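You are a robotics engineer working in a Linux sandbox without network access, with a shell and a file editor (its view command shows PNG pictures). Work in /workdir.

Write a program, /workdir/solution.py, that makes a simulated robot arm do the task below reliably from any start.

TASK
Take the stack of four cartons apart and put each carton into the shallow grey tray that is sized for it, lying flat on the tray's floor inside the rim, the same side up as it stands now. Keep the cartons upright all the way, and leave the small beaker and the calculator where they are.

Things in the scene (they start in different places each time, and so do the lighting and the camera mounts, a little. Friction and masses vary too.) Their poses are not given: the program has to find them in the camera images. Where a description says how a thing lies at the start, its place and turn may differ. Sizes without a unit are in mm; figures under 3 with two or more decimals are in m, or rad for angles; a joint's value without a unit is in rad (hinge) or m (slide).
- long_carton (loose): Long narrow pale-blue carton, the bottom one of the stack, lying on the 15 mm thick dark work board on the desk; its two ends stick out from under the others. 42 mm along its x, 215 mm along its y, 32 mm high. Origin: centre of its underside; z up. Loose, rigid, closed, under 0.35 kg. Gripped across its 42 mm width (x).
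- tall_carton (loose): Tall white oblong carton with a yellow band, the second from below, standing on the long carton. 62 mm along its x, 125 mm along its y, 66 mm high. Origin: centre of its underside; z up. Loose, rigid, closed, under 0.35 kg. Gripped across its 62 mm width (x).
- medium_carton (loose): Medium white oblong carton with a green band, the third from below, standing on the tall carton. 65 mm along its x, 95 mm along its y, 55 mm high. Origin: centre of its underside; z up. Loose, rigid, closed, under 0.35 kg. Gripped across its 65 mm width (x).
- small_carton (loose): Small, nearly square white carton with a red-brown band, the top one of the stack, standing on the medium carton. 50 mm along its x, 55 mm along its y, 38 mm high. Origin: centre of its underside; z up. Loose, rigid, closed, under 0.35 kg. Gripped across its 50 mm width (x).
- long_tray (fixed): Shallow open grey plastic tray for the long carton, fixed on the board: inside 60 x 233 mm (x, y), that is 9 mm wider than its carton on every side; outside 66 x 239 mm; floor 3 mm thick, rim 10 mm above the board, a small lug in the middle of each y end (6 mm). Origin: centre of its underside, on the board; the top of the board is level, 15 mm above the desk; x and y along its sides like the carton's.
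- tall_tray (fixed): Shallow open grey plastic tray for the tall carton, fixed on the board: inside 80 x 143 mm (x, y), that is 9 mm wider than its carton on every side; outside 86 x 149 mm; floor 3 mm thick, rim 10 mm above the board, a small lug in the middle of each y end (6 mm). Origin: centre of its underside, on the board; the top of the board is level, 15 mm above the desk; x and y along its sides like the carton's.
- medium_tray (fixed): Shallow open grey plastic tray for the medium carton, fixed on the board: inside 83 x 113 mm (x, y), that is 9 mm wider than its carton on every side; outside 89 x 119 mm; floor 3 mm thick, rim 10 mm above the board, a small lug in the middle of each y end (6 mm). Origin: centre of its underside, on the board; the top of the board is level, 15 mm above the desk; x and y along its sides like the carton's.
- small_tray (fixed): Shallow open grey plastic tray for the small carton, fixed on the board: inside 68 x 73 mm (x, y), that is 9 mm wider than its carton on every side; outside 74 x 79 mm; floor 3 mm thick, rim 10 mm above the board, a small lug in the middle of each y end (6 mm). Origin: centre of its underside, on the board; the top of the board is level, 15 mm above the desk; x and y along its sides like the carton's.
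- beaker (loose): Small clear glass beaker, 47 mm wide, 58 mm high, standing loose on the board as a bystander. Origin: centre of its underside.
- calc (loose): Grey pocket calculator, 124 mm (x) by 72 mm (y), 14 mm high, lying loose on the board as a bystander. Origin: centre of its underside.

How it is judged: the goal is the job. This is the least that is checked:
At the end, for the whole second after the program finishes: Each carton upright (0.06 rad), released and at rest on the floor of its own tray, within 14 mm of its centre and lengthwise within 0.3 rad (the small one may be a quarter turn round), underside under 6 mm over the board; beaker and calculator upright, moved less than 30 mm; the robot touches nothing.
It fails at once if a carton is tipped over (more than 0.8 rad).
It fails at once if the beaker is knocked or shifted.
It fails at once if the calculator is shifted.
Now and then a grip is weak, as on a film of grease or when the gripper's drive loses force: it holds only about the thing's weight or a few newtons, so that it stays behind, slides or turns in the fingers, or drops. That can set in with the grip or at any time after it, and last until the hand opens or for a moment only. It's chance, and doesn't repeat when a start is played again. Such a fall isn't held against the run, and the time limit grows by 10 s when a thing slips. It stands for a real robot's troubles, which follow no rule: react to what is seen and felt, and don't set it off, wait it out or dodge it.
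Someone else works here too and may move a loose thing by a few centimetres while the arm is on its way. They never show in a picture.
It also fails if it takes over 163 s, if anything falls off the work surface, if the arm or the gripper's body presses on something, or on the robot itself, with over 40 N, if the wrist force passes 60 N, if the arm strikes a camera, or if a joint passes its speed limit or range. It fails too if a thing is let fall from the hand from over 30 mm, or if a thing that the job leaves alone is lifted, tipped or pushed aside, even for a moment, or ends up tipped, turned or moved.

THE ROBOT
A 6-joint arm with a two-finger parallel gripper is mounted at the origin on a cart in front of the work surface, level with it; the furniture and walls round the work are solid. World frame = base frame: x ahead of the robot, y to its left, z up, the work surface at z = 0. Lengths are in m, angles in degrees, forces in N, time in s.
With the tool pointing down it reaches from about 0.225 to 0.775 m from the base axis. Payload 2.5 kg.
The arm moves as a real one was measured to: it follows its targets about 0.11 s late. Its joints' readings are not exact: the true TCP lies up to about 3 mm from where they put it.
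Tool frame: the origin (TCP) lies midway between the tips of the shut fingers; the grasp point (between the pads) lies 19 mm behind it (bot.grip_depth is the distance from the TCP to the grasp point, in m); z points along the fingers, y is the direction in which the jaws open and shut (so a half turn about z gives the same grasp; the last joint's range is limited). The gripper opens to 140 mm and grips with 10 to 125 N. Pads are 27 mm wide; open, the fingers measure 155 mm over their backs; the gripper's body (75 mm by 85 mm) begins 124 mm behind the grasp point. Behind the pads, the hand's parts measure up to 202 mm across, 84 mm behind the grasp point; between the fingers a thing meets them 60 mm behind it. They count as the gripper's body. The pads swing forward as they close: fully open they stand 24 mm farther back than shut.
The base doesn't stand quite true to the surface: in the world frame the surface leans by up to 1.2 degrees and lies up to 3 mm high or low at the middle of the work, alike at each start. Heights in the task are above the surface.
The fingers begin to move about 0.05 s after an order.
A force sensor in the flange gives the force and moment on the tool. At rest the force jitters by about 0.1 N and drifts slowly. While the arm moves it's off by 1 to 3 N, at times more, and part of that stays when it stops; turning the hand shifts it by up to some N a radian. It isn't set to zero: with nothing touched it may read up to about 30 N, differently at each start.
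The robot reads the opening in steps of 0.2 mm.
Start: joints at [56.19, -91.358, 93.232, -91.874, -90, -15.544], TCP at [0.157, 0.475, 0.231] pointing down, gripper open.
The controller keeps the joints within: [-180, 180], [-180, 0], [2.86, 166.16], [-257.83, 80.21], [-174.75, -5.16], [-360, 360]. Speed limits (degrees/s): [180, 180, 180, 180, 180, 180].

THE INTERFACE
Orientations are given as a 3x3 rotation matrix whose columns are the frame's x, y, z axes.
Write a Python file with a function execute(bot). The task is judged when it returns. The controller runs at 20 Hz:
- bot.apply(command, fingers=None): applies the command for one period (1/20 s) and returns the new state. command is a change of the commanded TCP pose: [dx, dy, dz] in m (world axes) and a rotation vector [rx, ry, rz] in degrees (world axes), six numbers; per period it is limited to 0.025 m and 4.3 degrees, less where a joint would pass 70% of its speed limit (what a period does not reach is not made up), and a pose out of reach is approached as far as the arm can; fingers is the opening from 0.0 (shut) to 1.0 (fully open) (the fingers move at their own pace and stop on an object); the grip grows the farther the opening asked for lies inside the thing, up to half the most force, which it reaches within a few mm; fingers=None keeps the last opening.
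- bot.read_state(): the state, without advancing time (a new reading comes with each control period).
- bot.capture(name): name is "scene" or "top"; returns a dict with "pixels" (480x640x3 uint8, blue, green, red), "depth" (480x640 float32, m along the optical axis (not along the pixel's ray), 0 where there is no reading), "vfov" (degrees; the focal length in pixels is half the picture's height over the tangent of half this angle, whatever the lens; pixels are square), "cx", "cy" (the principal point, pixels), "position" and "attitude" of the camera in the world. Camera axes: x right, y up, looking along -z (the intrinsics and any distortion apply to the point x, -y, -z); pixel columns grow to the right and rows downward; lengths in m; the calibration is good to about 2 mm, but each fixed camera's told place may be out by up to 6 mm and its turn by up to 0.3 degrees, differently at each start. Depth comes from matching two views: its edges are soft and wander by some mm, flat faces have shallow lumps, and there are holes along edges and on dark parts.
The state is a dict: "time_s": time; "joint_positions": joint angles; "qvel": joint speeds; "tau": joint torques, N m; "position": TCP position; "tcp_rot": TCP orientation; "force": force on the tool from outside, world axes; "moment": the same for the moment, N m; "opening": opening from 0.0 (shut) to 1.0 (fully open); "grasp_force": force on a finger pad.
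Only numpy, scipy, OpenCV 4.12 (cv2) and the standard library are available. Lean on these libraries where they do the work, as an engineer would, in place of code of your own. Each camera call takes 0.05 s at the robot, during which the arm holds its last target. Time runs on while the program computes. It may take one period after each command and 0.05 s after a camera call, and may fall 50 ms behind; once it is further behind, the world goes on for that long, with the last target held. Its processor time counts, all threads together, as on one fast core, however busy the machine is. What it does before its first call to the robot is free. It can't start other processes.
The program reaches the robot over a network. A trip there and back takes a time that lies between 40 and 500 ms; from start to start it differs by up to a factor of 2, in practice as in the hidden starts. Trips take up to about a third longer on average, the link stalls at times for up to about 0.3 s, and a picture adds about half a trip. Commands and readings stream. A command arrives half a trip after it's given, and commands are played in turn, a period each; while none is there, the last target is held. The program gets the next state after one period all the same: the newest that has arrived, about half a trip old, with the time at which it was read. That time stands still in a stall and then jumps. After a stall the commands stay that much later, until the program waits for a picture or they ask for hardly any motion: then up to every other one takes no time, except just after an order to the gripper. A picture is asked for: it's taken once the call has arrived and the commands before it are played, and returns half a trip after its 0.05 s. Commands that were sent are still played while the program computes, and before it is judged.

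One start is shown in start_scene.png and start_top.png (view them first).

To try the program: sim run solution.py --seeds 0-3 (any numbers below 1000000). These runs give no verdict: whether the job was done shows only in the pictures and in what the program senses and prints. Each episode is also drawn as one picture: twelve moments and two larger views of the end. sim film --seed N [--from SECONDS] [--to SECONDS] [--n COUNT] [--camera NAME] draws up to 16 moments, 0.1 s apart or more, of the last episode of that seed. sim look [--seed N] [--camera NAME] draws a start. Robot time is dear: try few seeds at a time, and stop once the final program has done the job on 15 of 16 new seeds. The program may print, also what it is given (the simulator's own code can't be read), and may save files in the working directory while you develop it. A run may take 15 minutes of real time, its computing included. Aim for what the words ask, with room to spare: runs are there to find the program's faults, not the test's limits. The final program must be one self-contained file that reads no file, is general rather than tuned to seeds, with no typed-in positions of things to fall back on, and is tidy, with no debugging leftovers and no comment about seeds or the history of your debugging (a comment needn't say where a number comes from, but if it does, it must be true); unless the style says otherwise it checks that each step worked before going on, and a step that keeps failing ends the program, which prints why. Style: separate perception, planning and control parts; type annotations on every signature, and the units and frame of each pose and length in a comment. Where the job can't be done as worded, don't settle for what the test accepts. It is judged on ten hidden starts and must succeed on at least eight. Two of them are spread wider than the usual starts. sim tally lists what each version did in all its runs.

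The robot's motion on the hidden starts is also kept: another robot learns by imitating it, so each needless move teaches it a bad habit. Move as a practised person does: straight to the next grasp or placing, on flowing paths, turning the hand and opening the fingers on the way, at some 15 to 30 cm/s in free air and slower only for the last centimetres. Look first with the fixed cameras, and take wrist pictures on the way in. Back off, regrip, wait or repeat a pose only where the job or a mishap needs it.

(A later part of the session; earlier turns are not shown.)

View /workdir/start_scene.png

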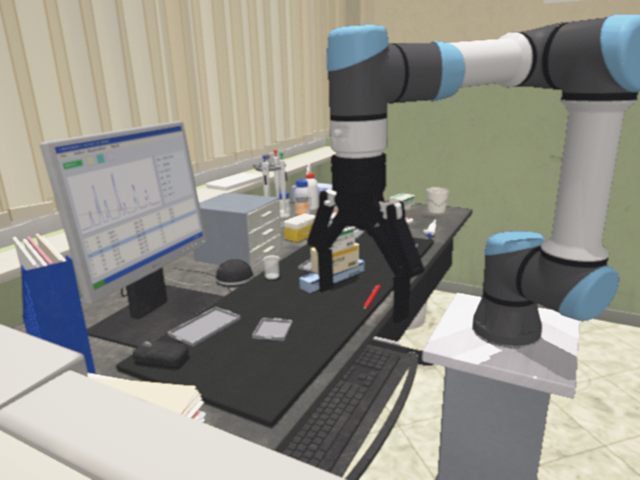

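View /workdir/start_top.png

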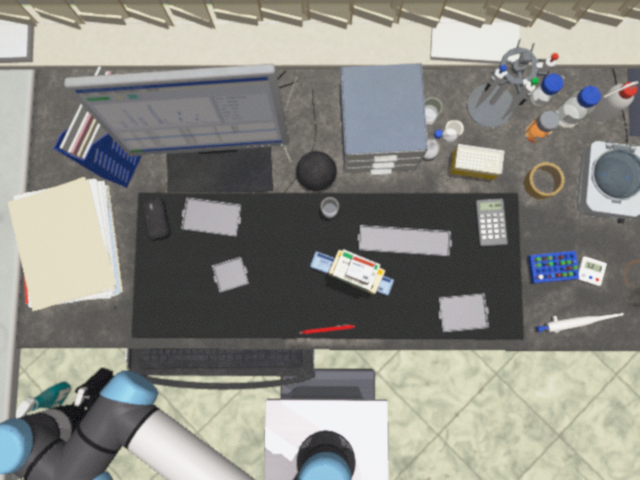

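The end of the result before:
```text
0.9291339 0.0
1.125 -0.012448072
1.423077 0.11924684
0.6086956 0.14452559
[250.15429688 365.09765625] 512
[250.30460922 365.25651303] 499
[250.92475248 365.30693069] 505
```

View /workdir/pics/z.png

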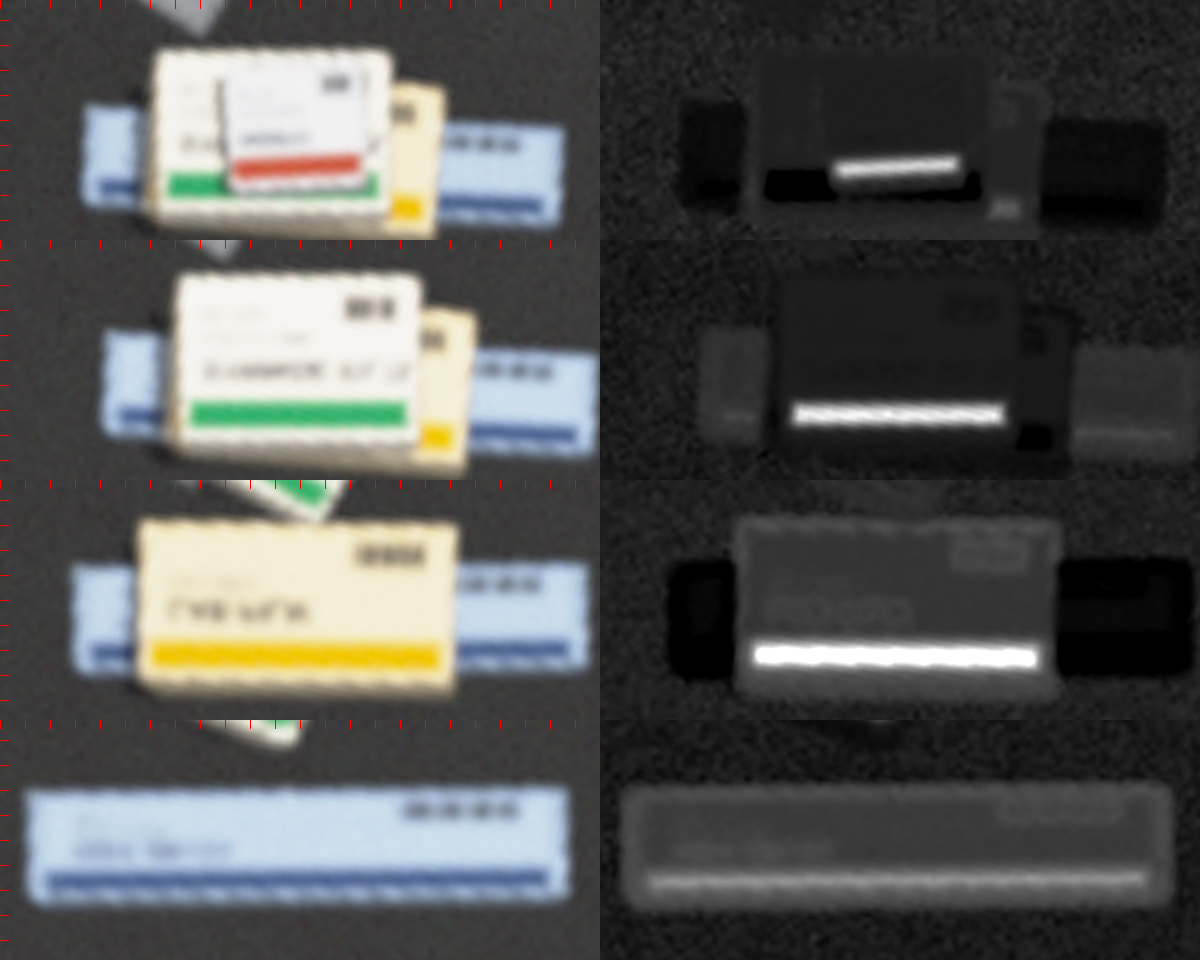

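```bash
cd /workdir; cat > solution.py <<'E'
"""Unstack four cartons and put each one into its own tray.

Units: metres, radians, newtons and seconds, unless a name or comment says otherwise.
Frames:
  world  the robot's base frame; only `Arm` and `View.from_capture` deal with it.
  board  the world frame levelled onto the work board: z = 0 on the board's top, z up, origin on
         the base axis. Every pose, point and height is in this frame unless marked otherwise.
A heading is the angle from the board frame's x axis to a thing's long axis, or to the tool's
x axis; the jaws close at right angles to it.

Parts: things, perception, planning, control, and the task that ties them together.
"""
from __future__ import annotations

from dataclasses import dataclass, replace
from typing import Any, Callable, Iterable, Sequence

import cv2
import numpy as np
from scipy import ndimage, optimize
from scipy.spatial.transform import Rotation

Array = np.ndarray


class Failure(Exception):
    """A step failed for good; the message says why."""


# ======================================================================================
# Things
# ======================================================================================

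@dataclass(frozen=True)
class Carton:
    """What is known beforehand about one carton."""
    name: str
    width: float                        # m, the side that is gripped
    length: float                       # m
    height: float                       # m
    tip_height: float                   # m, TCP above the underside in the grasp
    band: tuple[float, float, float]    # blue, green, red weights that bring out its band
    turn_period: float = np.pi          # rad, between the headings at which it fits its tray


CARTONS = (  # from the top of the stack down
    Carton("small", 0.050, 0.055, 0.038, 0.013, (0.0, -1.0, 1.0), np.pi / 2),
    Carton("medium", 0.065, 0.095, 0.055, 0.016, (0.0, 1.0, -1.0)),
    Carton("tall", 0.062, 0.125, 0.066, 0.022, (-1.0, 0.9, 0.0)),
    Carton("long", 0.042, 0.215, 0.032, 0.012, (1.0, 0.0, -1.3)),
)
BAND_LENGTH, BAND_WIDTH, BAND_OFFSET = 0.915, 0.14, 0.345  # shares of a carton's top face

BOARD_THICKNESS = 0.015  # m
TRAY_PLAY = 0.009        # m, between a centred carton and the rim
TRAY_WALL = 0.003        # m
TRAY_FLOOR = 0.003       # m, above the board
TRAY_RIM = 0.010         # m, above the board
WORK_X = (0.28, 0.74)    # m, the part of the desk in reach that is searched
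WORK_Y = (-0.56, 0.56)   # m


def axes(heading: float) -> Array:
    """Rows: the unit xy vectors along and across a heading (rad)."""
    c, s = np.cos(heading), np.sin(heading)
    return np.array([[c, s], [-s, c]])


def wrap(angle: float, period: float = np.pi) -> float:
    """The angle (rad) brought into -period/2 .. period/2."""
    return (angle + period / 2) % period - period / 2


@dataclass(frozen=True)
class Box:
    """An upright box in the board frame."""
    xy: Array       # m, centre
    heading: float  # rad
    base: float     # m, height of the underside
    length: float   # m
    width: float    # m
    height: float   # m

    @property
    def top(self) -> float:
        """Height of the top face, m."""
        return self.base + self.height

    def points(self, local: Array, z: float) -> Array:
        """Board-frame points (m) at height z, from (along, across) offsets to the centre (m)."""
        xy = self.xy + local @ axes(self.heading)
        return np.concatenate([xy, np.full(xy.shape[:-1] + (1,), z)], axis=-1)

    def local(self, points: Array) -> Array:
        """(along, across) offsets (m) of board-frame points to the centre."""
        return (points[..., :2] - self.xy) @ axes(self.heading).T

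    def corners(self, grow: float = 0.0) -> Array:
        """The eight corners (board frame, m), with the sides moved out by `grow` (m)."""
        half = np.array([self.length, self.width]) / 2 + grow
        local = half * [(1, 1), (1, -1), (-1, -1), (-1, 1)]
        return np.vstack([self.points(local, self.base), self.points(local, self.top)])

    def top_grid(self, step: float, grow: float = 0.0) -> Array:
        """Points (board frame, m) about `step` (m) apart over the top face grown by `grow` (m)."""
        ticks = [np.linspace(-h, h, int(2 * h / step) + 2)
                 for h in (self.length / 2 + grow, self.width / 2 + grow)]
        return self.points(np.stack(np.meshgrid(*ticks), axis=-1).reshape(-1, 2), self.top)


def carton_box(carton: Carton, xy: Array, heading: float, base: float) -> Box:
    """The carton standing at xy (m), turned to heading (rad), its underside at base (m)."""
    return Box(xy, heading, base, carton.length, carton.width, carton.height)


def tray_box(carton: Carton, xy: Array, heading: float) -> Box:
    """The outside of the carton's tray at xy (m), turned to heading (rad)."""
    extra = 2 * (TRAY_PLAY + TRAY_WALL)
    return Box(xy, heading, 0.0, carton.length + extra, carton.width + extra, TRAY_RIM)


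@dataclass(frozen=True)
class Pose:
    """A TCP pose with the tool pointing straight at the board."""
    xyz: Array      # m, board frame
    heading: float  # rad; not wrapped, so that it also tells how far the wrist is wound


@dataclass(frozen=True)
class Frame:
    """The board frame as seen from the world frame."""
    rotation: Array  # 3x3, columns are the board frame's axes
    origin: Array    # m


# ======================================================================================
# Perception
# ======================================================================================

FOOT_RADIUS = 0.075   # m, the robot's round foot, centred on the world origin
ARM_OFFSET = 0.1333   # m, from the plane of the forearm to the tool axis
UPPER_ARM, FOREARM, SHOULDER_HEIGHT = 0.425, 0.392, 0.1625  # m
WRIST_LINK, WRIST_HEIGHT = 0.100, 0.344  # m, first wrist joint: behind and above the TCP
DEPTH_TOLERANCE = 0.009  # m, within which a depth reading agrees with a surface


@dataclass(frozen=True)
class View:
    """One picture with its camera; the camera pose sets the frame of all its points."""
    pixels: Array    # 480x640x3 float32, blue, green, red
    depth: Array     # m along the optical axis, 0 without a reading
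    focal: float     # pixels
    centre: Array    # principal point, pixels
    position: Array  # m
    attitude: Array  # 3x3

    @staticmethod
    def from_capture(shot: dict[str, Any], frame: Frame, shift: Array) -> View:
        """A capture in the given frame, its camera's told place corrected by `shift` (m)."""
        focal = shot["depth"].shape[0] / 2 / np.tan(np.radians(shot["vfov"]) / 2)
        return View(shot["pixels"].astype(np.float32), shot["depth"], focal,
                    np.array([shot["cx"], shot["cy"]]),
                    (shot["position"] - frame.origin) @ frame.rotation + shift,
                    frame.rotation.T @ shot["attitude"])

    def range_of(self, points: Array) -> Array:
        """Distance (m) of points along the optical axis."""
        return (self.position - points) @ self.attitude[:, 2]

    def project(self, points: Array) -> Array:
        """Pixel (column, row) of points (m)."""
        q = (points - self.position) @ self.attitude
        return self.centre + self.focal * q[..., :2] * [1, -1] / -q[..., 2:]

    def rays(self, columns: Array, rows: Array) -> Array:
        """Ray directions through pixels, scaled to one unit of depth."""
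        x, y = (columns - self.centre[0]) / self.focal, (self.centre[1] - rows) / self.focal
        return np.stack([x, y, -np.ones_like(x)], axis=-1) @ self.attitude.T

    def cloud(self, mask: Array) -> Array:
        """Points (N x 3, m) of the masked pixels that have a reading."""
        rows, columns = np.nonzero(mask & (self.depth > 0))
        return self.position + self.rays(columns, rows) * self.depth[rows, columns, None]

    def sample(self, image: Array, points: Array, order: int = 1) -> Array:
        """Values of a one-channel image where the points (m) appear."""
        uv = self.project(points)
        return ndimage.map_coordinates(image, [uv[..., 1], uv[..., 0]], order=order,
                                       mode="nearest")

    def brightness(self) -> Array:
        """The strongest colour channel of each pixel."""
        return cv2.max(cv2.max(self.pixels[..., 0], self.pixels[..., 1]), self.pixels[..., 2])

    def cover(self, boxes: Iterable[Box], grow: float = 0.0) -> Array:
        """Mask of the pixels that the boxes, grown sideways by `grow` (m), take up."""
        mask = np.zeros(self.depth.shape, np.uint8)
        for box in boxes:
            corners = np.round(self.project(box.corners(grow))).astype(np.int32)
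            cv2.fillConvexPoly(mask, cv2.convexHull(corners), 1)
        return mask > 0


def arm_cover(view: View, tcp: Array) -> Array:
    """Mask of the pixels that the arm hides with its TCP at `tcp` (m), the tool pointing down."""
    reach = np.hypot(tcp[0], tcp[1])
    pan = np.arctan2(tcp[1], tcp[0]) - np.arcsin(ARM_OFFSET / reach)
    ahead, left, up = *np.c_[axes(pan), [0.0, 0.0]], np.array([0.0, 0.0, 1.0])
    head = tcp + WRIST_HEIGHT * up
    knee = head - WRIST_LINK * ahead
    wrist = knee - ARM_OFFSET * left
    shoulder = SHOULDER_HEIGHT * up
    span = np.linalg.norm(wrist - shoulder)
    bend = (UPPER_ARM ** 2 + span ** 2 - FOREARM ** 2) / (2 * UPPER_ARM * span)
    lift = np.arcsin((wrist - shoulder)[2] / span) + np.arccos(min(bend, 1.0))
    elbow = shoulder + UPPER_ARM * (np.cos(lift) * ahead + np.sin(lift) * up)
    links = [(tcp + 0.03 * up, tcp + 0.15 * up, 0.075), (tcp + 0.15 * up, head + 0.05 * up, 0.05),
             (head, knee, 0.05), (knee + 0.02 * left, wrist - 0.02 * left, 0.05),
             (wrist, elbow, 0.05)]  # two ends and a radius, m
    mask = np.zeros(view.depth.shape, np.uint8)
    for a, b, radius in links:
        ends = np.array([a, b])
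        p, q = np.round(view.project(ends)).astype(int).tolist()
        cv2.line(mask, p, q, 1, int(2 * radius * view.focal / view.range_of(ends).min()))
    return mask > 0


def in_work_area(points: Array, grow: float = 0.0) -> Array:
    """Which points (m) lie over the searched part of the desk, grown by `grow` (m)."""
    low, high = np.transpose([WORK_X, WORK_Y])
    return ((points[..., :2] > low - grow) & (points[..., :2] < high + grow)).all(axis=-1)


def find_edges(view: View, image: Array, points: Array, normals: Array,
               reach: float) -> tuple[Array, Array]:
    """The steepest fall of the image along each normal, within `reach` (m) of each point (m).

    Returns its offset along the normal (m) and its size in grey levels (0 if there is none).
    """
    step = 0.0005  # m
    offsets = np.arange(-reach, reach + step / 2, step)
    line = points[:, None] + normals[:, None] * offsets[:, None]
    fall = (view.sample(image, line - 0.002 * normals[:, None])
            - view.sample(image, line + 0.002 * normals[:, None]))
    best = ndimage.gaussian_filter1d(fall, 2.0, axis=1, mode="nearest").argmax(axis=1)
    inside = (best > 0) & (best < len(offsets) - 1)
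    return offsets[best], fall.max(axis=1) * inside


def robust_solve(rows: Array, values: Array, scale: float) -> Array:
    """Solve rows @ x = values, discounting residuals well above `scale`."""
    return optimize.least_squares(lambda x: rows @ x - values, np.zeros(rows.shape[1]),
                                  jac=lambda x: rows.copy(), loss="cauchy", f_scale=scale).x


def calibrate(shot: dict[str, Any]) -> tuple[Frame, Array]:
    """The board frame, and the correction (m) to the top camera's told place.

    The height is corrected from the board's known thickness, the place from the robot's foot.
    """
    world = Frame(np.eye(3), np.zeros(3))
    view = View.from_capture(shot, world, np.zeros(3))
    points = view.cloud(np.indices(view.depth.shape)[1] % 3 == 0)
    points = points[in_work_area(points) & (abs(points[:, 2] - BOARD_THICKNESS) < 0.035)]
    on_board = in_work_area(points, -0.08)
    if on_board.sum() < 1000:
        raise Failure("the top camera does not show the board")
    rows = np.c_[points[:, :2], np.ones(len(points))]
    for tolerance in (0.012, 0.008, 0.007, 0.007):  # m
        plane = np.linalg.lstsq(rows[on_board], points[on_board, 2], rcond=None)[0]
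        on_board = in_work_area(points, -0.05) & (abs(rows @ plane - points[:, 2]) < tolerance)
    middle = points[on_board].mean(axis=0)
    shift = np.array([0.0, 0.0, BOARD_THICKNESS - middle[2]])

    view = View.from_capture(shot, world, shift)
    angles = np.radians(np.arange(-95, 96, 3))
    outward = np.c_[np.cos(angles), np.sin(angles), np.zeros(len(angles))]
    offsets, _ = find_edges(view, -view.pixels.mean(axis=2), FOOT_RADIUS * outward, outward, 0.02)
    rows = np.c_[outward[:, :2], np.ones(len(angles))]
    circle = robust_solve(rows, offsets, 0.0007)
    if np.mean(abs(rows @ circle - offsets) < 0.002) > 0.5 and abs(circle[2]) < 0.003:
        shift[:2] = -circle[:2]
    else:
        print("the robot's foot is not seen clearly: the top camera's told place is kept")

    normal = np.array([-plane[0], -plane[1], 1.0])
    rotation = Rotation.align_vectors([normal], [[0.0, 0.0, 1.0]])[0].as_matrix()
    origin = np.array([0.0, 0.0, BOARD_THICKNESS - plane[:2] @ middle[:2]])
    return Frame(rotation, origin), shift @ rotation


@dataclass(frozen=True)
class Contour:
    """Sample points on edges of a flat model, across which an image falls off."""
    image: Array
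    local: Array    # N x 2, m, (along, across) from the model's centre
    normals: Array  # N x 2, outward


def rectangle(image: Array, length: float, width: float, across: float = 0.0) -> Contour:
    """The outline of a rectangle (m) set off sideways by `across` (m), short of its corners."""
    local, normals = [], []
    for half, other, order in ((length / 2, width / 2, 1), (width / 2, length / 2, -1)):
        span = max(other - 0.004, 0.002)
        for side in (1.0, -1.0):
            for tick in np.linspace(-span, span, int(np.clip(span / 0.002, 5, 40))):
                local.append((side * half, tick)[::order])
                normals.append((side, 0.0)[::order])
    return Contour(image, np.array(local) + [0.0, across], np.array(normals))


def snap(view: View, box: Box, z: float, contours: Sequence[Contour], hidden: Array,
         reach: float) -> tuple[Box, Array]:
    """Move a box so that its contours, at height z (m), meet image edges within `reach` (m).

    Also returns how many samples on the box's ends and on its sides found their edge.
    """
    rows, values = [], []
    for contour in contours:
        points = box.points(contour.local, z)
        normals = np.c_[contour.normals @ axes(box.heading), np.zeros(len(points))]
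        offsets, fall = find_edges(view, contour.image, points, normals, reach)
        edge = points + offsets[:, None] * normals
        good = fall > 10
        for side in (-0.002, 0.002):  # m
            good &= view.sample(hidden.view(np.uint8), edge + side * normals, 0) == 0
        turn = (contour.local[:, 0] * contour.normals[:, 1]
                - contour.local[:, 1] * contour.normals[:, 0])
        rows.append(np.c_[contour.normals, turn][good])
        values.append(offsets[good])
    rows, values = np.vstack(rows), np.concatenate(values)
    stay = np.diag([0.2, 0.2, 0.01])  # holds still what the edges do not fix
    move = robust_solve(np.vstack([rows, stay]), np.r_[values, 0.0, 0.0, 0.0], 0.0015)
    agree = abs(rows @ move - values) < 0.002
    moved = replace(box, xy=box.xy + move[:2] @ axes(box.heading), heading=box.heading + move[2])
    return moved, abs(rows[agree, :2]).sum(axis=0)


def find_trays(view: View, hidden: Array) -> dict[Carton, Box]:
    """Find each tray as a rectangle of its size that is brighter than the board around it."""
    cell, z = 0.004, 0.8 * TRAY_RIM  # m, grid size and height of the visible outline
    brightness = view.brightness()
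    grid = np.stack(np.meshgrid(np.arange(*WORK_X, cell), np.arange(*WORK_Y, cell), [z],
                                indexing="ij"), axis=-1)[:, :, 0]
    shade = cv2.GaussianBlur(np.log(view.sample(brightness, grid) + 5), (0, 0), 0.8)
    seen = ~ndimage.binary_dilation(view.sample(hidden.view(np.uint8), grid, 0))
    slopes = [np.clip(slope, -0.15, 0.15) * seen for slope in np.gradient(shade)]
    busy = cv2.blur(np.hypot(*slopes), (9, 9))  # keys and print, which trays do not have
    size = np.array(shade.shape)
    spectra = [np.fft.rfft2(slope) for slope in slopes]

    trays = {}
    for carton in reversed(CARTONS):
        model = tray_box(carton, np.zeros(2), 0.0)
        outline = rectangle(brightness, model.length, model.width)
        free = view.sample(view.cover(trays.values(), 0.02).view(np.uint8), grid, 0) == 0
        best, tray = -np.inf, model
        for heading in np.radians(np.arange(0, 180, 4)):
            cells = np.round(-outline.local @ axes(heading) / cell).astype(int) % size
            spectrum = 0
            for slope, inward in zip(spectra, -(outline.normals @ axes(heading)).T):
                kernel = np.zeros(size, np.float32)
                np.add.at(kernel, tuple(cells.T), inward / len(inward))
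                spectrum = spectrum + slope * np.fft.rfft2(kernel)
            score = (np.fft.irfft2(spectrum, size) - busy) * free
            peak = np.unravel_index(score.argmax(), score.shape)
            if score[peak] > best:
                best, tray = score[peak], tray_box(carton, grid[peak][:2], heading)
        for reach in (0.010, 0.005):
            tray, support = snap(view, tray, z, [outline], hidden, reach)
        if support.min() < 6 or support.sum() < 0.4 * len(outline.local):
            raise Failure(f"the {carton.name} carton's tray was not found")
        trays[carton] = tray
    return trays


def depth_scores(view: View, box: Box, moves: Array, stride: int) -> Array:
    """How well the depth picture shows the box after each move (dx, dy in m, turn in rad).

    Every `stride`-th pixel counts: for, if it lies on the box; against, if it looks through it.
    The score is a share of the pixels that the box takes up; hidden pixels count nothing.
    """
    sweep = np.hypot(*moves[:, :2].T).max() + min(abs(moves[:, 2]).max(), 1.0) * box.length / 2
    mask = view.cover([box], sweep + 0.003)[::stride, ::stride]
    rows, columns = np.nonzero(mask & (view.depth[::stride, ::stride] > 0))
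    rows, columns = rows * stride, columns * stride
    rays = view.rays(columns, rows).astype(np.float32)
    depth = view.depth[rows, columns]
    levels = (np.array([[box.top], [box.base]]) - view.position[2]).astype(np.float32) / rays[:, 2]
    scores = np.zeros(len(moves))
    for turn in np.unique(moves[:, 2]):
        group = moves[:, 2] == turn
        basis = axes(box.heading + turn).T
        eyes = ((view.position[:2] - box.xy - moves[group, :2]) @ basis).astype(np.float32)
        inverse = 1 / (rays[:, :2] @ basis.astype(np.float32) + np.float32(1e-9))
        enter, leave = levels
        for axis, half in enumerate((box.length / 2, box.width / 2)):
            middle, spread = -eyes[:, axis, None] * inverse[:, axis], half * abs(inverse[:, axis])
            enter, leave = np.maximum(enter, middle - spread), np.minimum(leave, middle + spread)
        gap = (depth - enter) / np.float32(DEPTH_TOLERANCE)
        votes = np.maximum(1 - gap * gap / 2, np.where(gap > 0, np.float32(-1), np.float32(0)))
        scores[group] = (votes * (enter < leave)).sum(axis=1)
    return scores * stride ** 2 / max(view.cover([box]).sum(), 1)


def move_grid(radius: float, turn: float, steps: int, turn_steps: int) -> Array:
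    """Moves (dx, dy, turn) up to `radius` (m) and `turn` (rad), in so many steps each way."""
    shifts = np.linspace(-radius, radius, 2 * steps + 1)
    turns = np.linspace(-turn, turn, 2 * turn_steps + 1)
    return np.stack(np.meshgrid(shifts, shifts, turns), axis=-1).reshape(-1, 3)


def fit_depth(view: View, box: Box, radius: float, turn: float) -> tuple[Box, float]:
    """The box's best place within `radius` (m) and `turn` (rad) by depth, and its score."""
    step, turn_step = 0.008, min(0.016 / box.length, 0.2)  # m, rad
    searches = [(move_grid(radius, turn, round(radius / step), round(turn / turn_step)), 2),
                (move_grid(0.75 * step, 0.75 * turn_step, 3, 2), 1)]
    for moves, stride in searches:
        scores = depth_scores(view, box, moves, stride)
        move = moves[scores.argmax()]
        box = replace(box, xy=box.xy + move[:2], heading=box.heading + move[2])
    return box, float(scores.max())


def band_image(view: View, carton: Carton) -> Array:
    """A one-channel picture in which the carton's band is bright."""
    return cv2.transform(view.pixels, np.array([carton.band], np.float32))


def fit_print(view: View, carton: Carton, box: Box, hidden: Array) -> Box | None:
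    """Sharpen a rough carton pose on its band and its top edges; None if too little shows."""
    band, size = band_image(view, carton), (BAND_LENGTH * box.length, BAND_WIDTH * box.width)
    ticks = np.stack(np.meshgrid(np.linspace(-0.5, 0.5, 50) * box.length,
                                 np.linspace(0.2, 0.5, 7) * box.width), axis=-1)
    colour = [np.sort(view.sample(band * ~hidden, box.points(ticks * [1, side], box.top)),
                      axis=None)[-20:].mean() for side in (1, -1)]
    if max(colour) < 15:
        return None
    if colour[1] > colour[0]:
        box = replace(box, heading=box.heading + np.pi)
    stripe = rectangle(band, *size, BAND_OFFSET * box.width)
    outline = rectangle(view.brightness(), box.length, box.width)
    # An edge on the camera's side blurs into the side face below it, so it is left out.
    eye = box.local(view.position) / (view.position[2] - box.top)
    crisp = (outline.normals @ eye) * box.height < 0.002
    outline = Contour(outline.image, outline.local[crisp], outline.normals[crisp])
    for reach in (0.008, 0.005, 0.004):
        box, support = snap(view, box, box.top, [stripe, outline], hidden, reach)
    return box if support[0] >= 3 and support[1] >= 8 else None


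def measure_top(view: View, box: Box) -> float:
    """The median height (m) of the depth readings over the middle of the box's top face."""
    points = view.cloud(view.cover([replace(box, base=box.top, height=0.0)], -0.010))
    return float(np.median(points[:, 2])) if len(points) else -np.inf


def search_carton(view: View, carton: Carton, hidden: Array,
                  supports: Sequence[float]) -> Box | None:
    """Look for an upright carton anywhere, starting from patches of its band's colour.

    Its underside is put at the nearest of the `supports` (heights, m).
    """
    band = band_image(view, carton)
    coloured = (band > 0.22 * view.brightness()) & (band > 15) & ~hidden
    labels, _ = ndimage.label(coloured)
    found = []
    for label in np.nonzero(np.bincount(labels.ravel())[1:] >= 20)[0] + 1:
        points = view.cloud(labels == label)
        if len(points) < 15 or not in_work_area(np.median(points, axis=0)):
            continue
        base = np.percentile(points[:, 2], 75) - carton.height
        support = min(supports, key=lambda z: abs(z - base))
        if abs(base - support) > 0.018:
            continue
        heading = np.arctan2(*np.linalg.eigh(np.cov(points[:, :2].T))[1][::-1, 1])
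        guess = carton_box(carton, np.median(points[:, :2], axis=0), heading, support)
        box, _ = fit_depth(view, guess, 0.032, 0.2)
        rise = measure_top(view, box) - box.top  # a carton that leans on a rim stands higher
        box, score = fit_depth(view, replace(box, base=support + np.clip(rise, 0, 0.01)), 0.0, 0.0)
        box = fit_print(view, carton, box, hidden) if score > 0.3 and abs(rise) < 0.01 else None
        if box is not None:
            found.append((score, replace(box, base=support + rise if rise > 0.004 else support)))
    return max(found, key=lambda entry: entry[0])[1] if found else None


class Scene:
    """What the cameras have told about the trays, the cartons and everything else."""

    def __init__(self, top: dict[str, Any], side: dict[str, Any], tcp: Array) -> None:
        """Survey the start from both cameras' captures; `tcp` is in the world frame (m)."""
        self.frame, self.top_shift = calibrate(top)
        self.view = View.from_capture(top, self.frame, self.top_shift)
        self.cartons: dict[Carton, Box] = {}
        self.seen: set[Carton] = set()  # the cartons located in the newest top picture
        self.clutter = np.empty((0, 3))  # m, points on raised things other than the cartons
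        arm = arm_cover(self.view, (tcp - self.frame.origin) @ self.frame.rotation)
        self._find_stack(arm)
        self._map_clutter(arm)
        self.trays = find_trays(self.view, arm | self.view.cover(self.cartons.values(), 0.004))
        self.side_shift = self._register(side)

    def _find_stack(self, arm: Array) -> None:
        """Find the top carton by its band, and each lower one by what sticks out."""
        base = sum(carton.height for carton in CARTONS[1:])
        box = search_carton(self.view, CARTONS[0], arm, [base])
        if box is None:
            raise Failure("the stack was not found")
        self.cartons[CARTONS[0]] = box
        self.seen.add(CARTONS[0])
        for carton in CARTONS[1:]:
            guess = carton_box(carton, box.xy, box.heading, box.base - carton.height)
            box, _ = fit_depth(self.view, guess, 0.032, 0.5)
            sharp = fit_print(self.view, carton, box, arm | self.view.cover(self.cartons.values()))
            if sharp is not None:
                box = sharp
                self.seen.add(carton)
            self.cartons[carton] = box

    def _map_clutter(self, arm: Array) -> None:
        """Renew the points on raised things wherever neither the arm nor a carton hides them."""
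        view = self.view
        hidden = arm | view.cover(self.cartons.values(), 0.016)
        view = replace(view, depth=cv2.medianBlur(view.depth, 3))
        sparse = np.zeros_like(hidden)
        sparse[::2, ::2] = True
        fresh = view.cloud(sparse & ~ndimage.binary_dilation(arm, iterations=6) & ~hidden)
        fresh = fresh[in_work_area(fresh, 0.12) & (fresh[:, 2] > TRAY_RIM + 0.002)]
        fresh = fresh[(fresh[:, 2] < 0.25) | (fresh[:, 0] > WORK_X[1])]  # higher up is the arm
        kept = view.sample(ndimage.binary_dilation(hidden, iterations=6).view(np.uint8),
                           self.clutter, 0) > 0
        self.clutter = np.vstack([self.clutter[kept], fresh])

    def _register(self, side: dict[str, Any]) -> Array:
        """The correction (m) to the side camera's place that lines it up with the top camera."""
        view = View.from_capture(side, self.frame, np.zeros(3))
        around = replace(self.cartons[CARTONS[-1]], height=0.0, length=0.2, width=0.2)
        heights = view.cloud(view.cover([around]))[:, 2]
        heights = heights[abs(heights) < 0.02]
        shift = np.array([0.0, 0.0, -np.median(heights) if len(heights) else 0.0])
        view = View.from_capture(side, self.frame, shift)
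        moves = move_grid(0.018, 0.0, 9, 0)
        scores = sum(depth_scores(view, box, moves, 1) for box in self.cartons.values())
        if scores.max() > 0.3:
            shift[:2] = -moves[scores.argmax(), :2]
        return shift

    def update(self, top: dict[str, Any], tcp: Array) -> None:
        """Take in a top capture made with the TCP at `tcp` (m).

        A carton that is in plain view but cannot be found is dropped from `cartons`.
        """
        view = self.view = View.from_capture(top, self.frame, self.top_shift)
        arm = arm_cover(view, tcp)
        self.seen = set()
        for carton in CARTONS:
            old = self.cartons.get(carton)
            others = [box for other, box in self.cartons.items() if other is not carton]
            if old is not None and arm[view.cover([old])].mean() > 0.1:
                continue
            box, covered = None, False
            if old is not None:
                above = view.cover(other for other in others if other.base > old.top - 0.005)
                covered = above[view.cover([old])].mean() > 0.1
                rough, score = fit_depth(view, old, 0.048 if covered else 0.008, 0.0)
                if covered or score > 0.4:
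                    box = fit_print(view, carton, rough, arm | above)
            if box is None and not covered:
                box = search_carton(view, carton, arm, [0.0] + [other.top for other in others])
            if box is not None:
                self.cartons[carton] = box
                self.seen.add(carton)
            elif not covered:
                self.cartons.pop(carton, None)
        if len(self.cartons) == len(CARTONS):
            self._map_clutter(arm)

    def side_offset(self, side: dict[str, Any], carton: Carton) -> float:
        """How far (m) a side capture shows the carton from where it is believed to be.

        The offset is infinite if it has gone, and 0 if something stands in the way.
        """
        view = View.from_capture(side, self.frame, self.side_shift)
        box = self.cartons[carton]
        found, score = fit_depth(view, box, 0.016, 0.0)
        if score > 0.3:
            return float(np.linalg.norm(found.xy - box.xy))
        depth = view.depth[view.cover([box])]
        blocked = depth < view.range_of(box.corners()).min() - 0.06
        return 0.0 if blocked.mean() > 0.5 else np.inf

    def in_tray(self, carton: Carton) -> bool:
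        """Whether the carton stands low and wholly inside its tray's rim."""
        box, tray = self.cartons[carton], self.trays[carton]
        room = np.array([tray.length, tray.width]) / 2 - TRAY_WALL - abs(tray.local(box.corners()))
        return bool(room.min() > 0.0005 and box.base < TRAY_RIM)

    def obstacles(self, without: Carton | None = None) -> Array:
        """Points (m) on top of everything raised, but for one carton."""
        tops = [box.top_grid(0.01) for carton, box in self.cartons.items() if carton is not without]
        return np.vstack([self.clutter] + tops)


# ======================================================================================
# Planning
# ======================================================================================

PERIOD = 0.05           # s, one control period
TRAVEL_SPEED = 0.28     # m/s, in free air
LIFT_SPEED = 0.18       # m/s, straight up and down
ARRIVAL_SPEED = 0.07    # m/s, over the last centimetres
TURN_SPEED = 1.2        # rad/s
BLEND_PERIODS = 9       # over which starts, corners and stops are rounded
CLEARANCE = 0.025       # m, kept above things in passing
REACH = (0.28, 0.75)    # m, from the base axis
FINGER_THICKNESS = 0.010  # m
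PAD_WIDTH = 0.027         # m
KNUCKLE_HEIGHT = 0.055    # m, above the TCP, where the hand widens
KNUCKLE_EXTRA = 0.033     # m, by which it then stands out beyond each pad


@dataclass(frozen=True)
class Waypoint:
    """A pose on a route, and how to get there from the one before."""
    pose: Pose
    speed: float                  # m/s
    opening: float | None = None  # m, ordered on the way; None leaves the fingers as they are


def nearest_heading(heading: float, current: float, period: float = np.pi) -> float:
    """The heading (rad) equivalent to `heading` that needs the least turn from `current`."""
    best = current + wrap(heading - current, period)
    limit = 1.4 * np.pi  # rad, keeps the last joint well inside its range
    return best - np.sign(best) * np.pi if abs(best) > limit else best


def side_room(grasp: Pose, obstacles: Array) -> float:
    """The widest opening (m) at which the hand at `grasp` stays clear of the obstacle points."""
    along, across = abs((obstacles[:, :2] - grasp.xyz[:2]) @ axes(grasp.heading).T).T
    rise = obstacles[:, 2] - grasp.xyz[2]
    at_fingers = (along < PAD_WIDTH / 2 + 0.012) & (rise > -0.005)
    at_knuckles = (along < 0.05) & (rise > KNUCKLE_HEIGHT)
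    room = min(across[at_fingers].min(initial=1.0) - FINGER_THICKNESS,
               across[at_knuckles].min(initial=1.0) - KNUCKLE_EXTRA)
    return 2 * (room - 0.010)


def plan_grasp(carton: Carton, box: Box, current: Pose, obstacles: Array) -> tuple[Pose, float]:
    """The TCP pose and the opening (m) for a grasp across the carton's width.

    The grasp is at the middle, unless the fingers only find room a little way along.
    """
    heading = nearest_heading(box.heading, current.heading)
    for share in (0.0, 0.1, -0.1, 0.2, -0.2, 0.3, -0.3):
        grasp = Pose(box.points(np.array([share * box.length, 0.0]), box.base + carton.tip_height),
                     heading)
        opening = min(side_room(grasp, obstacles), carton.width + 0.06)
        if opening > carton.width + 0.004:
            return grasp, max(opening, carton.width + 0.014)
    raise Failure(f"there is no room for the fingers beside the {carton.name} carton")


def plan_placing(carton: Carton, box: Box, grasp: Pose, tray: Box, obstacles: Array) -> Pose:
    """The TCP pose at which the carton, gripped at `grasp`, stands centred in its tray."""
    along = (grasp.xyz[:2] - box.xy) @ axes(grasp.heading)[0]
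    headings = {round(nearest_heading(tray.heading + turn, grasp.heading), 6)
                for turn in np.arange(0.0, 3.0, carton.turn_period)}
    poses = [Pose(np.r_[tray.xy + along * axes(heading)[0], TRAY_FLOOR + carton.tip_height],
                  heading) for heading in headings]
    return min(poses, key=lambda pose: (side_room(pose, obstacles) < carton.width + 0.02,
                                        abs(pose.heading - grasp.heading)))


def upper_hull(heights: Array) -> Array:
    """The lowest profile without dips that stays on or above evenly spaced heights (m)."""
    result = heights.copy()
    for i in range(len(heights)):
        for j in range(i + 2, len(heights)):
            result[i:j + 1] = np.maximum(result[i:j + 1],
                                         np.linspace(heights[i], heights[j], j - i + 1))
    return result


def plan_crossing(start: Pose, goal: Pose, obstacles: Array, opening: float,
                  load: Carton | None = None) -> list[Pose]:
    """Poses from above `start` to above `goal`, no lower than these, that clear the obstacles.

    `opening` (m) sets the hand's width. The way is straight unless a bow to one side saves
    climbing or keeps a load from passing over bystanders.
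    """
    share = np.linspace(0.0, 1.0, 17)
    chord = goal.xyz[:2] - start.xyz[:2]
    sideways = np.array([-chord[1], chord[0]])
    headings = start.heading + share * (goal.heading - start.heading)
    half_length = max(load.length if load else 0.0, PAD_WIDTH) / 2
    hang = load.height if load else 0.0  # m, the most that a sliding carton can hang down
    margin = 0.02  # m
    best, route = np.inf, []
    for bow in (0.0, 0.1, -0.1, 0.2, -0.2, 0.3, -0.3):
        xy = start.xyz[:2] + np.outer(share, chord) + np.outer(bow * np.sin(np.pi * share), sideways)
        radius = np.hypot(*xy[1:-1].T)
        if bow and (radius.min() < REACH[0] or radius.max() > REACH[1]):
            continue
        near = obstacles[((obstacles[:, :2] > xy.min(axis=0) - 0.15)
                          & (obstacles[:, :2] < xy.max(axis=0) + 0.15)).all(axis=1)]
        heights, passes_over = np.zeros(len(share)), 0
        for i, heading in enumerate(headings):
            along, across = abs((near[:, :2] - xy[i]) @ axes(heading).T).T
            across -= opening / 2 + margin
            under = (along < half_length + margin) & (across < FINGER_THICKNESS)
            beside = (along < 0.04 + margin) & (across < KNUCKLE_EXTRA)
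            heights[i] = CLEARANCE + max(near[under, 2].max(initial=0.0) + 0.7 * hang,
                                         near[beside, 2].max(initial=0.0) - KNUCKLE_HEIGHT)
            passes_over += load is not None and under.sum() > 3
        heights[[0, -1]] = np.maximum(heights[[0, -1]], [start.xyz[2], goal.xyz[2]])
        path = np.c_[xy, upper_hull(heights)]
        cost = (np.linalg.norm(np.diff(path, axis=0), axis=1).sum() + path[0, 2] + path[-1, 2]
                + 0.015 * passes_over + 0.1 * abs(bow))
        if cost < best:
            best, route = cost, [Pose(*entry) for entry in zip(path, headings)]
    return route


def raised(pose: Pose, rise: float) -> Pose:
    """The pose `rise` (m) higher up."""
    return Pose(pose.xyz + [0.0, 0.0, rise], pose.heading)


def plan_reach(start: Pose, goal: Pose, obstacles: Array, opening: float) -> list[Waypoint]:
    """Take the empty hand up clear of things and over to `goal`, opening to `opening` (m)."""
    first, *rest = plan_crossing(start, goal, obstacles, opening)
    route = [Waypoint(first, LIFT_SPEED)]
    route += [Waypoint(pose, TRAVEL_SPEED, opening if i else None) for i, pose in enumerate(rest)]
    return route + [Waypoint(goal, LIFT_SPEED)]


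def plan_carry(carton: Carton, grasp: Pose, end: Pose, obstacles: Array) -> list[Waypoint]:
    """Carry a carton from `grasp` to `end`.

    The fingers rise past where its top was before they move sideways, so that they cannot
    drag off a carton that has stayed behind.
    """
    lifted = raised(grasp, carton.height - carton.tip_height + 0.015)
    first, *rest = plan_crossing(lifted, raised(end, 0.04), obstacles, carton.width, carton)
    return ([Waypoint(first, LIFT_SPEED)] + [Waypoint(pose, TRAVEL_SPEED) for pose in rest]
            + [Waypoint(raised(end, 0.015), LIFT_SPEED), Waypoint(end, ARRIVAL_SPEED)])


def plan_lookout(view: View, current: Pose, targets: Sequence[Box], obstacles: Array) -> Pose | None:
    """The nearest pose at which the arm does not hide the targets from the top camera."""
    wanted = view.cover(targets, 0.015)
    for distance in np.arange(0.0, 0.5, 0.04):  # m
        for bearing in np.linspace(-np.pi, np.pi, 12 if distance else 1, endpoint=False):
            xy = current.xyz[:2] + distance * axes(bearing)[0]
            if not (REACH[0] < np.hypot(*xy) < REACH[1] and in_work_area(xy, 0.03)):
                continue
            near = np.linalg.norm(obstacles[:, :2] - xy, axis=1) < 0.11
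            z = max(obstacles[near, 2].max(initial=0.07) + CLEARANCE, current.xyz[2])
            if z < 0.26 and not arm_cover(view, np.r_[xy, z])[wanted].any():
                return Pose(np.r_[xy, z], current.heading)
    return None


def time_route(start: Pose, route: Sequence[Waypoint]) -> list[tuple[Pose, float | None]]:
    """One pose and finger order (m) per control period, with all corners rounded."""
    knots = np.array([np.r_[pose.xyz, pose.heading] for pose in [start] + [w.pose for w in route]])
    legs = np.diff(knots, axis=0)
    spans = np.maximum(np.linalg.norm(legs[:, :3], axis=1) / [w.speed for w in route],
                       abs(legs[:, 3]) / TURN_SPEED)
    times = np.r_[0.0, np.cumsum(spans + 1e-6)]
    ticks = np.arange(1 - BLEND_PERIODS // 2, times[-1] / PERIOD + BLEND_PERIODS // 2 + 1) * PERIOD
    sharp = np.transpose([np.interp(ticks, times, column) for column in knots.T])
    window = np.hanning(BLEND_PERIODS + 2)[1:-1]
    smooth = ndimage.convolve1d(sharp, window / window.sum(), axis=0, mode="nearest")
    leg = np.clip(np.searchsorted(times, ticks) - 1, 0, len(route) - 1)
    return [(Pose(row[:3], row[3]), route[i].opening) for row, i in zip(smooth, leg)]


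# ======================================================================================
# Control
# ======================================================================================

FULL_OPENING = 0.140    # m
GRIP_FORCE = 18.0       # N: holds a carton well, yet lets it slide before the wrist is overloaded
GRIP_STIFFNESS = 12e3   # N per m of ordered opening
TOUCH_FORCE = 5.0       # N, tells a touch at creeping speed
BUMP_FORCE = 12.0       # N, tells a bump at any speed


class Arm:
    """Drives the arm and the gripper in the board frame, and reads their senses."""

    def __init__(self, bot: Any, frame: Frame) -> None:
        """Start from the robot at rest."""
        self.bot, self.frame = bot, frame
        self.state = bot.read_state()
        self.attitude = self.state["tcp_rot"]  # commanded, world frame
        x_axis = frame.rotation.T @ self.attitude[:, 0]
        self.pose = Pose(self.position, np.arctan2(x_axis[1], x_axis[0]))  # commanded
        self.order = self.opening  # m, the opening last ordered
        self.order_time = 0.0      # s, when the grip was last adjusted
        self.rest_force = self.state["force"][2]  # N, world z, with nothing touched

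    @property
    def position(self) -> Array:
        """The measured TCP position, m."""
        return (self.state["position"] - self.frame.origin) @ self.frame.rotation

    @property
    def opening(self) -> float:
        """The measured opening, m."""
        return self.state["opening"] * FULL_OPENING

    @property
    def push(self) -> float:
        """The upward force (N) on the tool from whatever it touches."""
        return self.state["force"][2] - self.rest_force

    def step(self, pose: Pose, opening: float | None = None) -> None:
        """Command a pose, and perhaps a new opening (m), for one period."""
        along, across = np.c_[axes(pose.heading), [0.0, 0.0]]
        goal = self.frame.rotation @ np.transpose([along, -across, [0.0, 0.0, -1.0]])
        turn = Rotation.from_matrix(goal @ self.attitude.T).as_rotvec(degrees=True)
        turn *= min(1.0, (np.degrees(abs(pose.heading - self.pose.heading)) + 0.2)
                    / max(np.linalg.norm(turn), 1e-9))  # eases the tool onto the board's normal
        fingers = None
        if opening is not None and opening != self.order:
            self.order, fingers = opening, float(np.clip(opening / FULL_OPENING, 0.0, 1.0))
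        shift = self.frame.rotation @ (pose.xyz - self.pose.xyz)
        self.state = self.bot.apply(np.r_[shift, turn], fingers)
        self.pose = pose
        self.attitude = Rotation.from_rotvec(turn, degrees=True).as_matrix() @ self.attitude

    def capture(self, camera: str) -> dict[str, Any]:
        """Take a picture once the commands given so far have been played."""
        shot = self.bot.capture(camera)
        self.state = self.bot.read_state()
        return shot

    def follow(self, route: Sequence[Waypoint], watch: Callable[[], bool] | None = None) -> bool:
        """Follow a route. If `watch` raises the alarm, brake and return False."""
        for pose, opening in time_route(self.pose, route):
            stride = pose.xyz - self.pose.xyz
            self.step(pose, opening)
            if watch is not None and watch():
                if stride[2] > -0.5 * np.linalg.norm(stride):
                    for share in (0.7, 0.4, 0.15):
                        self.step(Pose(self.pose.xyz + share * stride, pose.heading))
                return False
        return True

    def wait(self, done: Callable[[], bool], seconds: float) -> bool:
        """Hold still until `done`, for at most `seconds`; returns whether it came true."""
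        for _ in range(round(seconds / PERIOD)):
            if done():
                return True
            self.step(self.pose)
        return done()

    def lower_empty(self, grasp: Pose) -> bool:
        """Lower the open hand round a carton; if it bumps into something, go back up."""
        start, self.rest_force = self.pose, self.state["force"][2]
        route = [Waypoint(raised(grasp, 0.012), 0.12), Waypoint(grasp, ARRIVAL_SPEED)]
        if self.follow(route, lambda: self.push > BUMP_FORCE):
            return True
        self.follow([Waypoint(start, TRAVEL_SPEED)])
        return False

    def grip(self, width: float) -> bool:
        """Close on a carton of this width (m); returns whether it is felt between the pads."""
        self.step(self.pose, width - 0.0007)
        self.wait(lambda: self.state["grasp_force"] > 4 or self.opening < width + 0.0005, 1.5)
        if not self.wait(lambda: self.state["grasp_force"] > 4, 0.15):
            self.step(self.pose, width - 0.003)
            self.wait(lambda: self.state["grasp_force"] > 1 or self.opening < width - 0.002, 1.0)
        self.step(self.pose)
        self.order_time = self.state["time_s"]
        return self.state["grasp_force"] > 0.5 and abs(self.opening - width) < 0.008

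    def trimmed_order(self, width: float) -> float | None:
        """A new opening (m) if the grip on a carton of this width (m) is off its aim."""
        excess = self.state["grasp_force"] - GRIP_FORCE
        if abs(excess) < 4 or self.state["time_s"] < self.order_time + 0.6:
            return None
        self.order_time = self.state["time_s"]
        return float(np.clip(self.order + 0.7 * excess / GRIP_STIFFNESS,
                             width - 0.003, width + 0.002))

    def carry(self, route: Sequence[Waypoint], width: float) -> bool:
        """Carry a carton of this width (m) until the route ends or it touches down.

        Returns False if it is lost on the way.
        """
        end, slack = route[-1].pose.xyz, 0

        def watch() -> bool:
            """Keep the grip at its aim, and tell if the carton is gone or has landed."""
            nonlocal slack
            slack = slack + 1 if self.state["grasp_force"] < 0.2 else 0
            self.trim = self.trimmed_order(width)
            if np.linalg.norm(self.position[:2] - end[:2]) > 0.01:
                self.rest_force += 0.3 * self.push
            return slack >= 3 or self.push > BUMP_FORCE

        self.follow(route, watch)
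        return slack < 3

    def touch_down(self, level: float) -> bool:
        """Creep down until the load is felt to stand; the TCP should then be at `level` (m).

        Below that level the command leads the arm only a little, which bounds the force
        however late the readings are.
        """
        for _ in range(round(3.0 / PERIOD)):
            if self.push > TOUCH_FORCE:
                return True
            lowest = max(min(level - 0.001, self.position[2] - 0.0025), level - 0.008)
            self.step(raised(self.pose, -np.clip(self.pose.xyz[2] - lowest, 0.0, 0.0005)))
            if self.position[2] < level - 0.0075:
                break
        return False


# ======================================================================================
# Task
# ======================================================================================

ATTEMPTS = 5        # per carton
MOVED = 0.010       # m, side-camera offset from which a carton counts as moved


class Job:
    """Moves the cartons one by one, checking each step and making good what went wrong."""

    def __init__(self, bot: Any) -> None:
        """Survey the scene from where the arm starts."""
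        top, side = bot.capture("top"), bot.capture("scene")
        self.scene = Scene(top, side, bot.read_state()["position"])
        self.arm = Arm(bot, self.scene.frame)
        self.home = self.arm.pose  # from here the arm hides nothing on the board
        self.located = set(self.scene.seen)   # cartons whose pose is good enough to grasp
        self.unchecked: set[Carton] = set()   # cartons set down but not seen since

    def look(self) -> None:
        """Update the scene from a top picture."""
        self.scene.update(self.arm.capture("top"), self.arm.pose.xyz)
        self.located = (self.located | self.scene.seen) & set(self.scene.cartons)
        self.unchecked -= self.scene.seen

    def look_at(self, targets: Sequence[Box], needed: set[Carton]) -> None:
        """Move the arm off the targets and look; look from afar if a needed carton is not seen."""
        for attempt in range(3):
            obstacles = np.vstack([self.scene.obstacles()] + [t.top_grid(0.01) for t in targets])
            lookout = None if attempt else plan_lookout(self.scene.view, self.arm.pose, targets,
                                                        obstacles)
            lookout = lookout or Pose(self.home.xyz, self.arm.pose.heading)
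            self.arm.follow(plan_reach(self.arm.pose, lookout, obstacles, self.arm.order))
            self.look()
            if needed <= self.scene.seen:
                return
        names = " and ".join(carton.name for carton in needed - self.scene.seen)
        raise Failure(f"the {names} carton is not seen standing upright anywhere on the board")

    def relocate(self, carton: Carton, around: Box) -> None:
        """Find a carton again that is somewhere within the box `around`."""
        self.scene.cartons.pop(carton, None)
        self.look_at([around], {carton})

    def pick(self, carton: Carton, check: bool) -> Pose | None:
        """Grip the carton; returns the grasp, or None if the carton has to be found again."""
        arm, scene = self.arm, self.scene
        box = scene.cartons[carton]
        grasp, opening = plan_grasp(carton, box, arm.pose, scene.obstacles(without=carton))
        hover = raised(grasp, carton.height - carton.tip_height + CLEARANCE)
        arm.follow(plan_reach(arm.pose, hover, scene.obstacles(), opening))
        if check and scene.side_offset(arm.capture("scene"), carton) > MOVED:
            print(f"the {carton.name} carton seems to have been moved")
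        elif not arm.lower_empty(grasp):
            print(f"the hand bumped into something beside the {carton.name} carton")
        elif not arm.grip(carton.width):
            print(f"the grip on the {carton.name} carton failed")
            self.let_go(opening)
        else:
            return grasp
        return None

    def let_go(self, opening: float) -> None:
        """Open the fingers to `opening` (m) and wait until they are there."""
        self.arm.step(self.arm.pose, opening)
        if not self.arm.wait(lambda: self.arm.opening > opening - 0.004, 2.0):
            raise Failure("the fingers do not open")

    def place(self, carton: Carton, grasp: Pose) -> None:
        """Carry the gripped carton to its tray and set it down, or find it again if it is lost."""
        arm, scene = self.arm, self.scene
        box, tray, obstacles = scene.cartons[carton], scene.trays[carton], scene.obstacles(carton)
        placing = plan_placing(carton, box, grasp, tray, obstacles)
        opening = carton.width + np.clip(side_room(placing, obstacles) - carton.width, 0.012, 0.024)
        if not arm.carry(plan_carry(carton, grasp, raised(placing, 0.003), obstacles), carton.width):
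            print(f"the {carton.name} carton slipped from the fingers")
            self.let_go(opening)
            self.relocate(carton, Box(arm.position[:2], 0.0, 0.0, 0.2, 0.2, box.top))
            return
        if not arm.touch_down(placing.xyz[2]):
            print(f"the {carton.name} carton was not felt to touch down")
        scene.cartons[carton] = carton_box(carton, tray.xy, placing.heading, TRAY_FLOOR)
        self.unchecked.add(carton)
        arm.step(arm.pose, opening)
        self.look()
        self.let_go(opening)

    def run(self) -> None:
        """Work until every carton has been seen in its tray."""
        scene, tries, check = self.scene, dict.fromkeys(CARTONS, 0), True
        while True:
            todo = [c for c in CARTONS if c not in scene.cartons or not scene.in_tray(c)]
            if not todo and not self.unchecked:
                return
            if not todo:
                self.look_at([scene.cartons[c] for c in self.unchecked], set(self.unchecked))
                continue
            carton = todo[0]
            tries[carton] += 1
            if tries[carton] > ATTEMPTS:
                raise Failure(f"the {carton.name} carton is not in its tray after {ATTEMPTS} tries")
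            if carton not in self.located:
                self.look_at([scene.cartons.get(carton, scene.trays[carton])], {carton})
            box = scene.cartons[carton]
            grasp = self.pick(carton, check)
            if grasp is None:
                self.relocate(carton, replace(box, length=box.length + 0.06, width=box.width + 0.06))
                # If the top camera finds it unmoved, the side camera's doubt is not raised again.
                check = np.linalg.norm(scene.cartons[carton].xy - box.xy) > MOVED / 2
            else:
                self.place(carton, grasp)
                check = True


def execute(bot: Any) -> None:
    """Put each carton of the stack into its tray."""
    try:
        Job(bot).run()
        print("all four cartons are seen in their trays")
    except Failure as failure:
        print(f"stopped: {failure}")
E
python3 - <<'E'
import re
s=open('/workdir/solution.py').read()
s=s.replace('''            self.trim = self.trimmed_order(width)
''','''            self.trim_grip(width)
''')
s=s.replace('''    def trimmed_order(self, width: float) -> float | None:
        """A new opening (m) if the grip on a carton of this width (m) is off its aim."""
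        excess = self.state["grasp_force"] - GRIP_FORCE
        if abs(excess) < 4 or self.state["time_s"] < self.order_time + 0.6:
            return None
        self.order_time = self.state["time_s"]
        return float(np.clip(self.order + 0.7 * excess / GRIP_STIFFNESS,
                             width - 0.003, width + 0.002))
''','''    def trim_grip(self, width: float) -> None:
        """Adjust the ordered opening if the grip on a carton of this width (m) is off its aim."""
        excess = self.state["grasp_force"] - GRIP_FORCE
        if abs(excess) > 4 and self.state["time_s"] > self.order_time + 0.6:
            self.order_time = self.state["time_s"]
            self.order = float(np.clip(self.order + 0.7 * excess / GRIP_STIFFNESS,
                                       width - 0.003, width + 0.002))
''')
s=s.replace('''        fingers = None
        if opening is not None and opening != self.order:
            self.order, fingers = opening, float(np.clip(opening / FULL_OPENING, 0.0, 1.0))
''','''        self.order = self.order if opening is None else opening
        fingers = None if self.order == self.sent else min(self.order / FULL_OPENING, 1.0)
        self.sent = self.order
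''')
s=s.replace("self.order = self.opening  # m, the opening last ordered","self.order = self.sent = self.opening  # m, the opening wanted, and the last one sent")
open('/workdir/solution.py','w').write(s)
E
cat > t1.py <<'E'
from u import *
import solution as S, time, sys
cv2.setNumThreads(1)
ims=[]
def draw(sc,view):
    k=3; im=cv2.resize(view.pixels.astype('u1'),None,fx=k,fy=k,interpolation=cv2.INTER_CUBIC)
    for c,b in list(sc.trays.items())+list(sc.cartons.items()):
        p=(view.project(b.corners()[4:])+.5)*k-.5; cv2.polylines(im,[np.round(p*8).astype('i4')],True,(0,0,255) if c in sc.seen or b.height==.01 else (255,0,255),1,cv2.LINE_AA,3)
    for p in view.project(sc.clutter): cv2.circle(im,tuple((p*k).astype(int).tolist()),1,(0,255,0))
    return im
if __name__=='__main__':
  for i,d in enumerate(G):
    res=[]
    for key in('top0','top2'):
        t=time.process_time()
        try: sc=S.Scene(d[key],d['scene1'],d['state']['position'])
        except S.Failure as e: print(i,e); continue
        t=time.process_time()-t; res.append(sc)
    if len(res)<2: continue
    a,b=res
    print(i,round(t,2),[c.name for c in S.CARTONS if c not in a.seen or c not in b.seen],np.round(a.side_shift*1e3),np.round([np.linalg.norm(a.cartons[c].xy-b.cartons[c].xy)*1e3 for c in S.CARTONS],1),np.round([np.linalg.norm(a.trays[c].xy-b.trays[c].xy)*1e3 for c in S.CARTONS],1), np.round([a.side_offset(d['scene1'],c)*1e3 for c in S.CARTONS],1))
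    ims.append(draw(a,a.view)[520:1060,390:1620])
  for k in range(0,len(ims),6): cv2.imwrite('pics/a%d.png'%(k//6),np.vstack([np.hstack(ims[i:i+2]) for i in range(k,min(k+6,len(ims)-1),2)]))
E
OMP_NUM_THREADS=1 python3 t1.py
```

```text
0 0.56 ['tall'] [6. 6. 3.] [0.3 0.3 1.7 0. ] [0.1 0.1 0.2 0.1] [ 0.  0.  0. inf]
1 0.62 ['tall'] [ 2. -6.  7.] [0.2 0.2 4.3 0.1] [0.3 0.1 0.1 0.1] [ 0.  0. inf  0.]
2 0.57 ['tall'] [-4.  2.  6.] [0.2 0.1 4.  0.1] [0.2 0.1 0.  0.1] [0. 0. 2. 2.]
3 0.57 ['tall'] [ 2. -0. -6.] [0.5 0.4 2.  0.1] [0.1 0.  0.  0.1] [2.8 0.  7.2 4. ]
4 0.53 ['tall'] [ 4. -2. -4.] [0.6 0.4 2.9 0.1] [0.1 0.2 0.1 0.2] [ 0.  0. inf inf]
5 0.55 ['tall'] [-4. -2. -6.] [0.1 0.1 0.9 0.2] [0.1 0.1 0.2 0.1] [4.  2.8 2.  2. ]
6 0.5 [] [-6.  6. -3.] [0.2 0.3 0.2 0.2] [0.1 0.1 0.6 0.2] [ 0.  0.  0. inf]
7 0.52 [] [6. 2. 3.] [0.3 7.8 0.2 0.1] [0.  0.  0.2 0.3] [0.  0.  2.8 inf]
8 0.52 ['tall'] [-2.  2. -5.] [0.1 0.2 4.7 0.1] [0.1 0.1 0.3 0.1] [0.  0.  0.  2.8]
9 0.52 ['tall'] [ 6. -2. -0.] [0.3 0.2 4.6 0.1] [0.1 0.2 0.1 0.1] [4.  0.  4.5 2.8]
10 0.5 [] [10. -8. -6.] [0.4 0.2 0.4 0.2] [0.1 0.1 0.  0.1] [0. 0. 0. 0.]
11 0.51 ['tall'] [ 4. -0. -2.] [0.7 0.3 1.7 0.3] [0.1 0.2 0.2 0.1] [0.  4.5 2.8 inf]
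```

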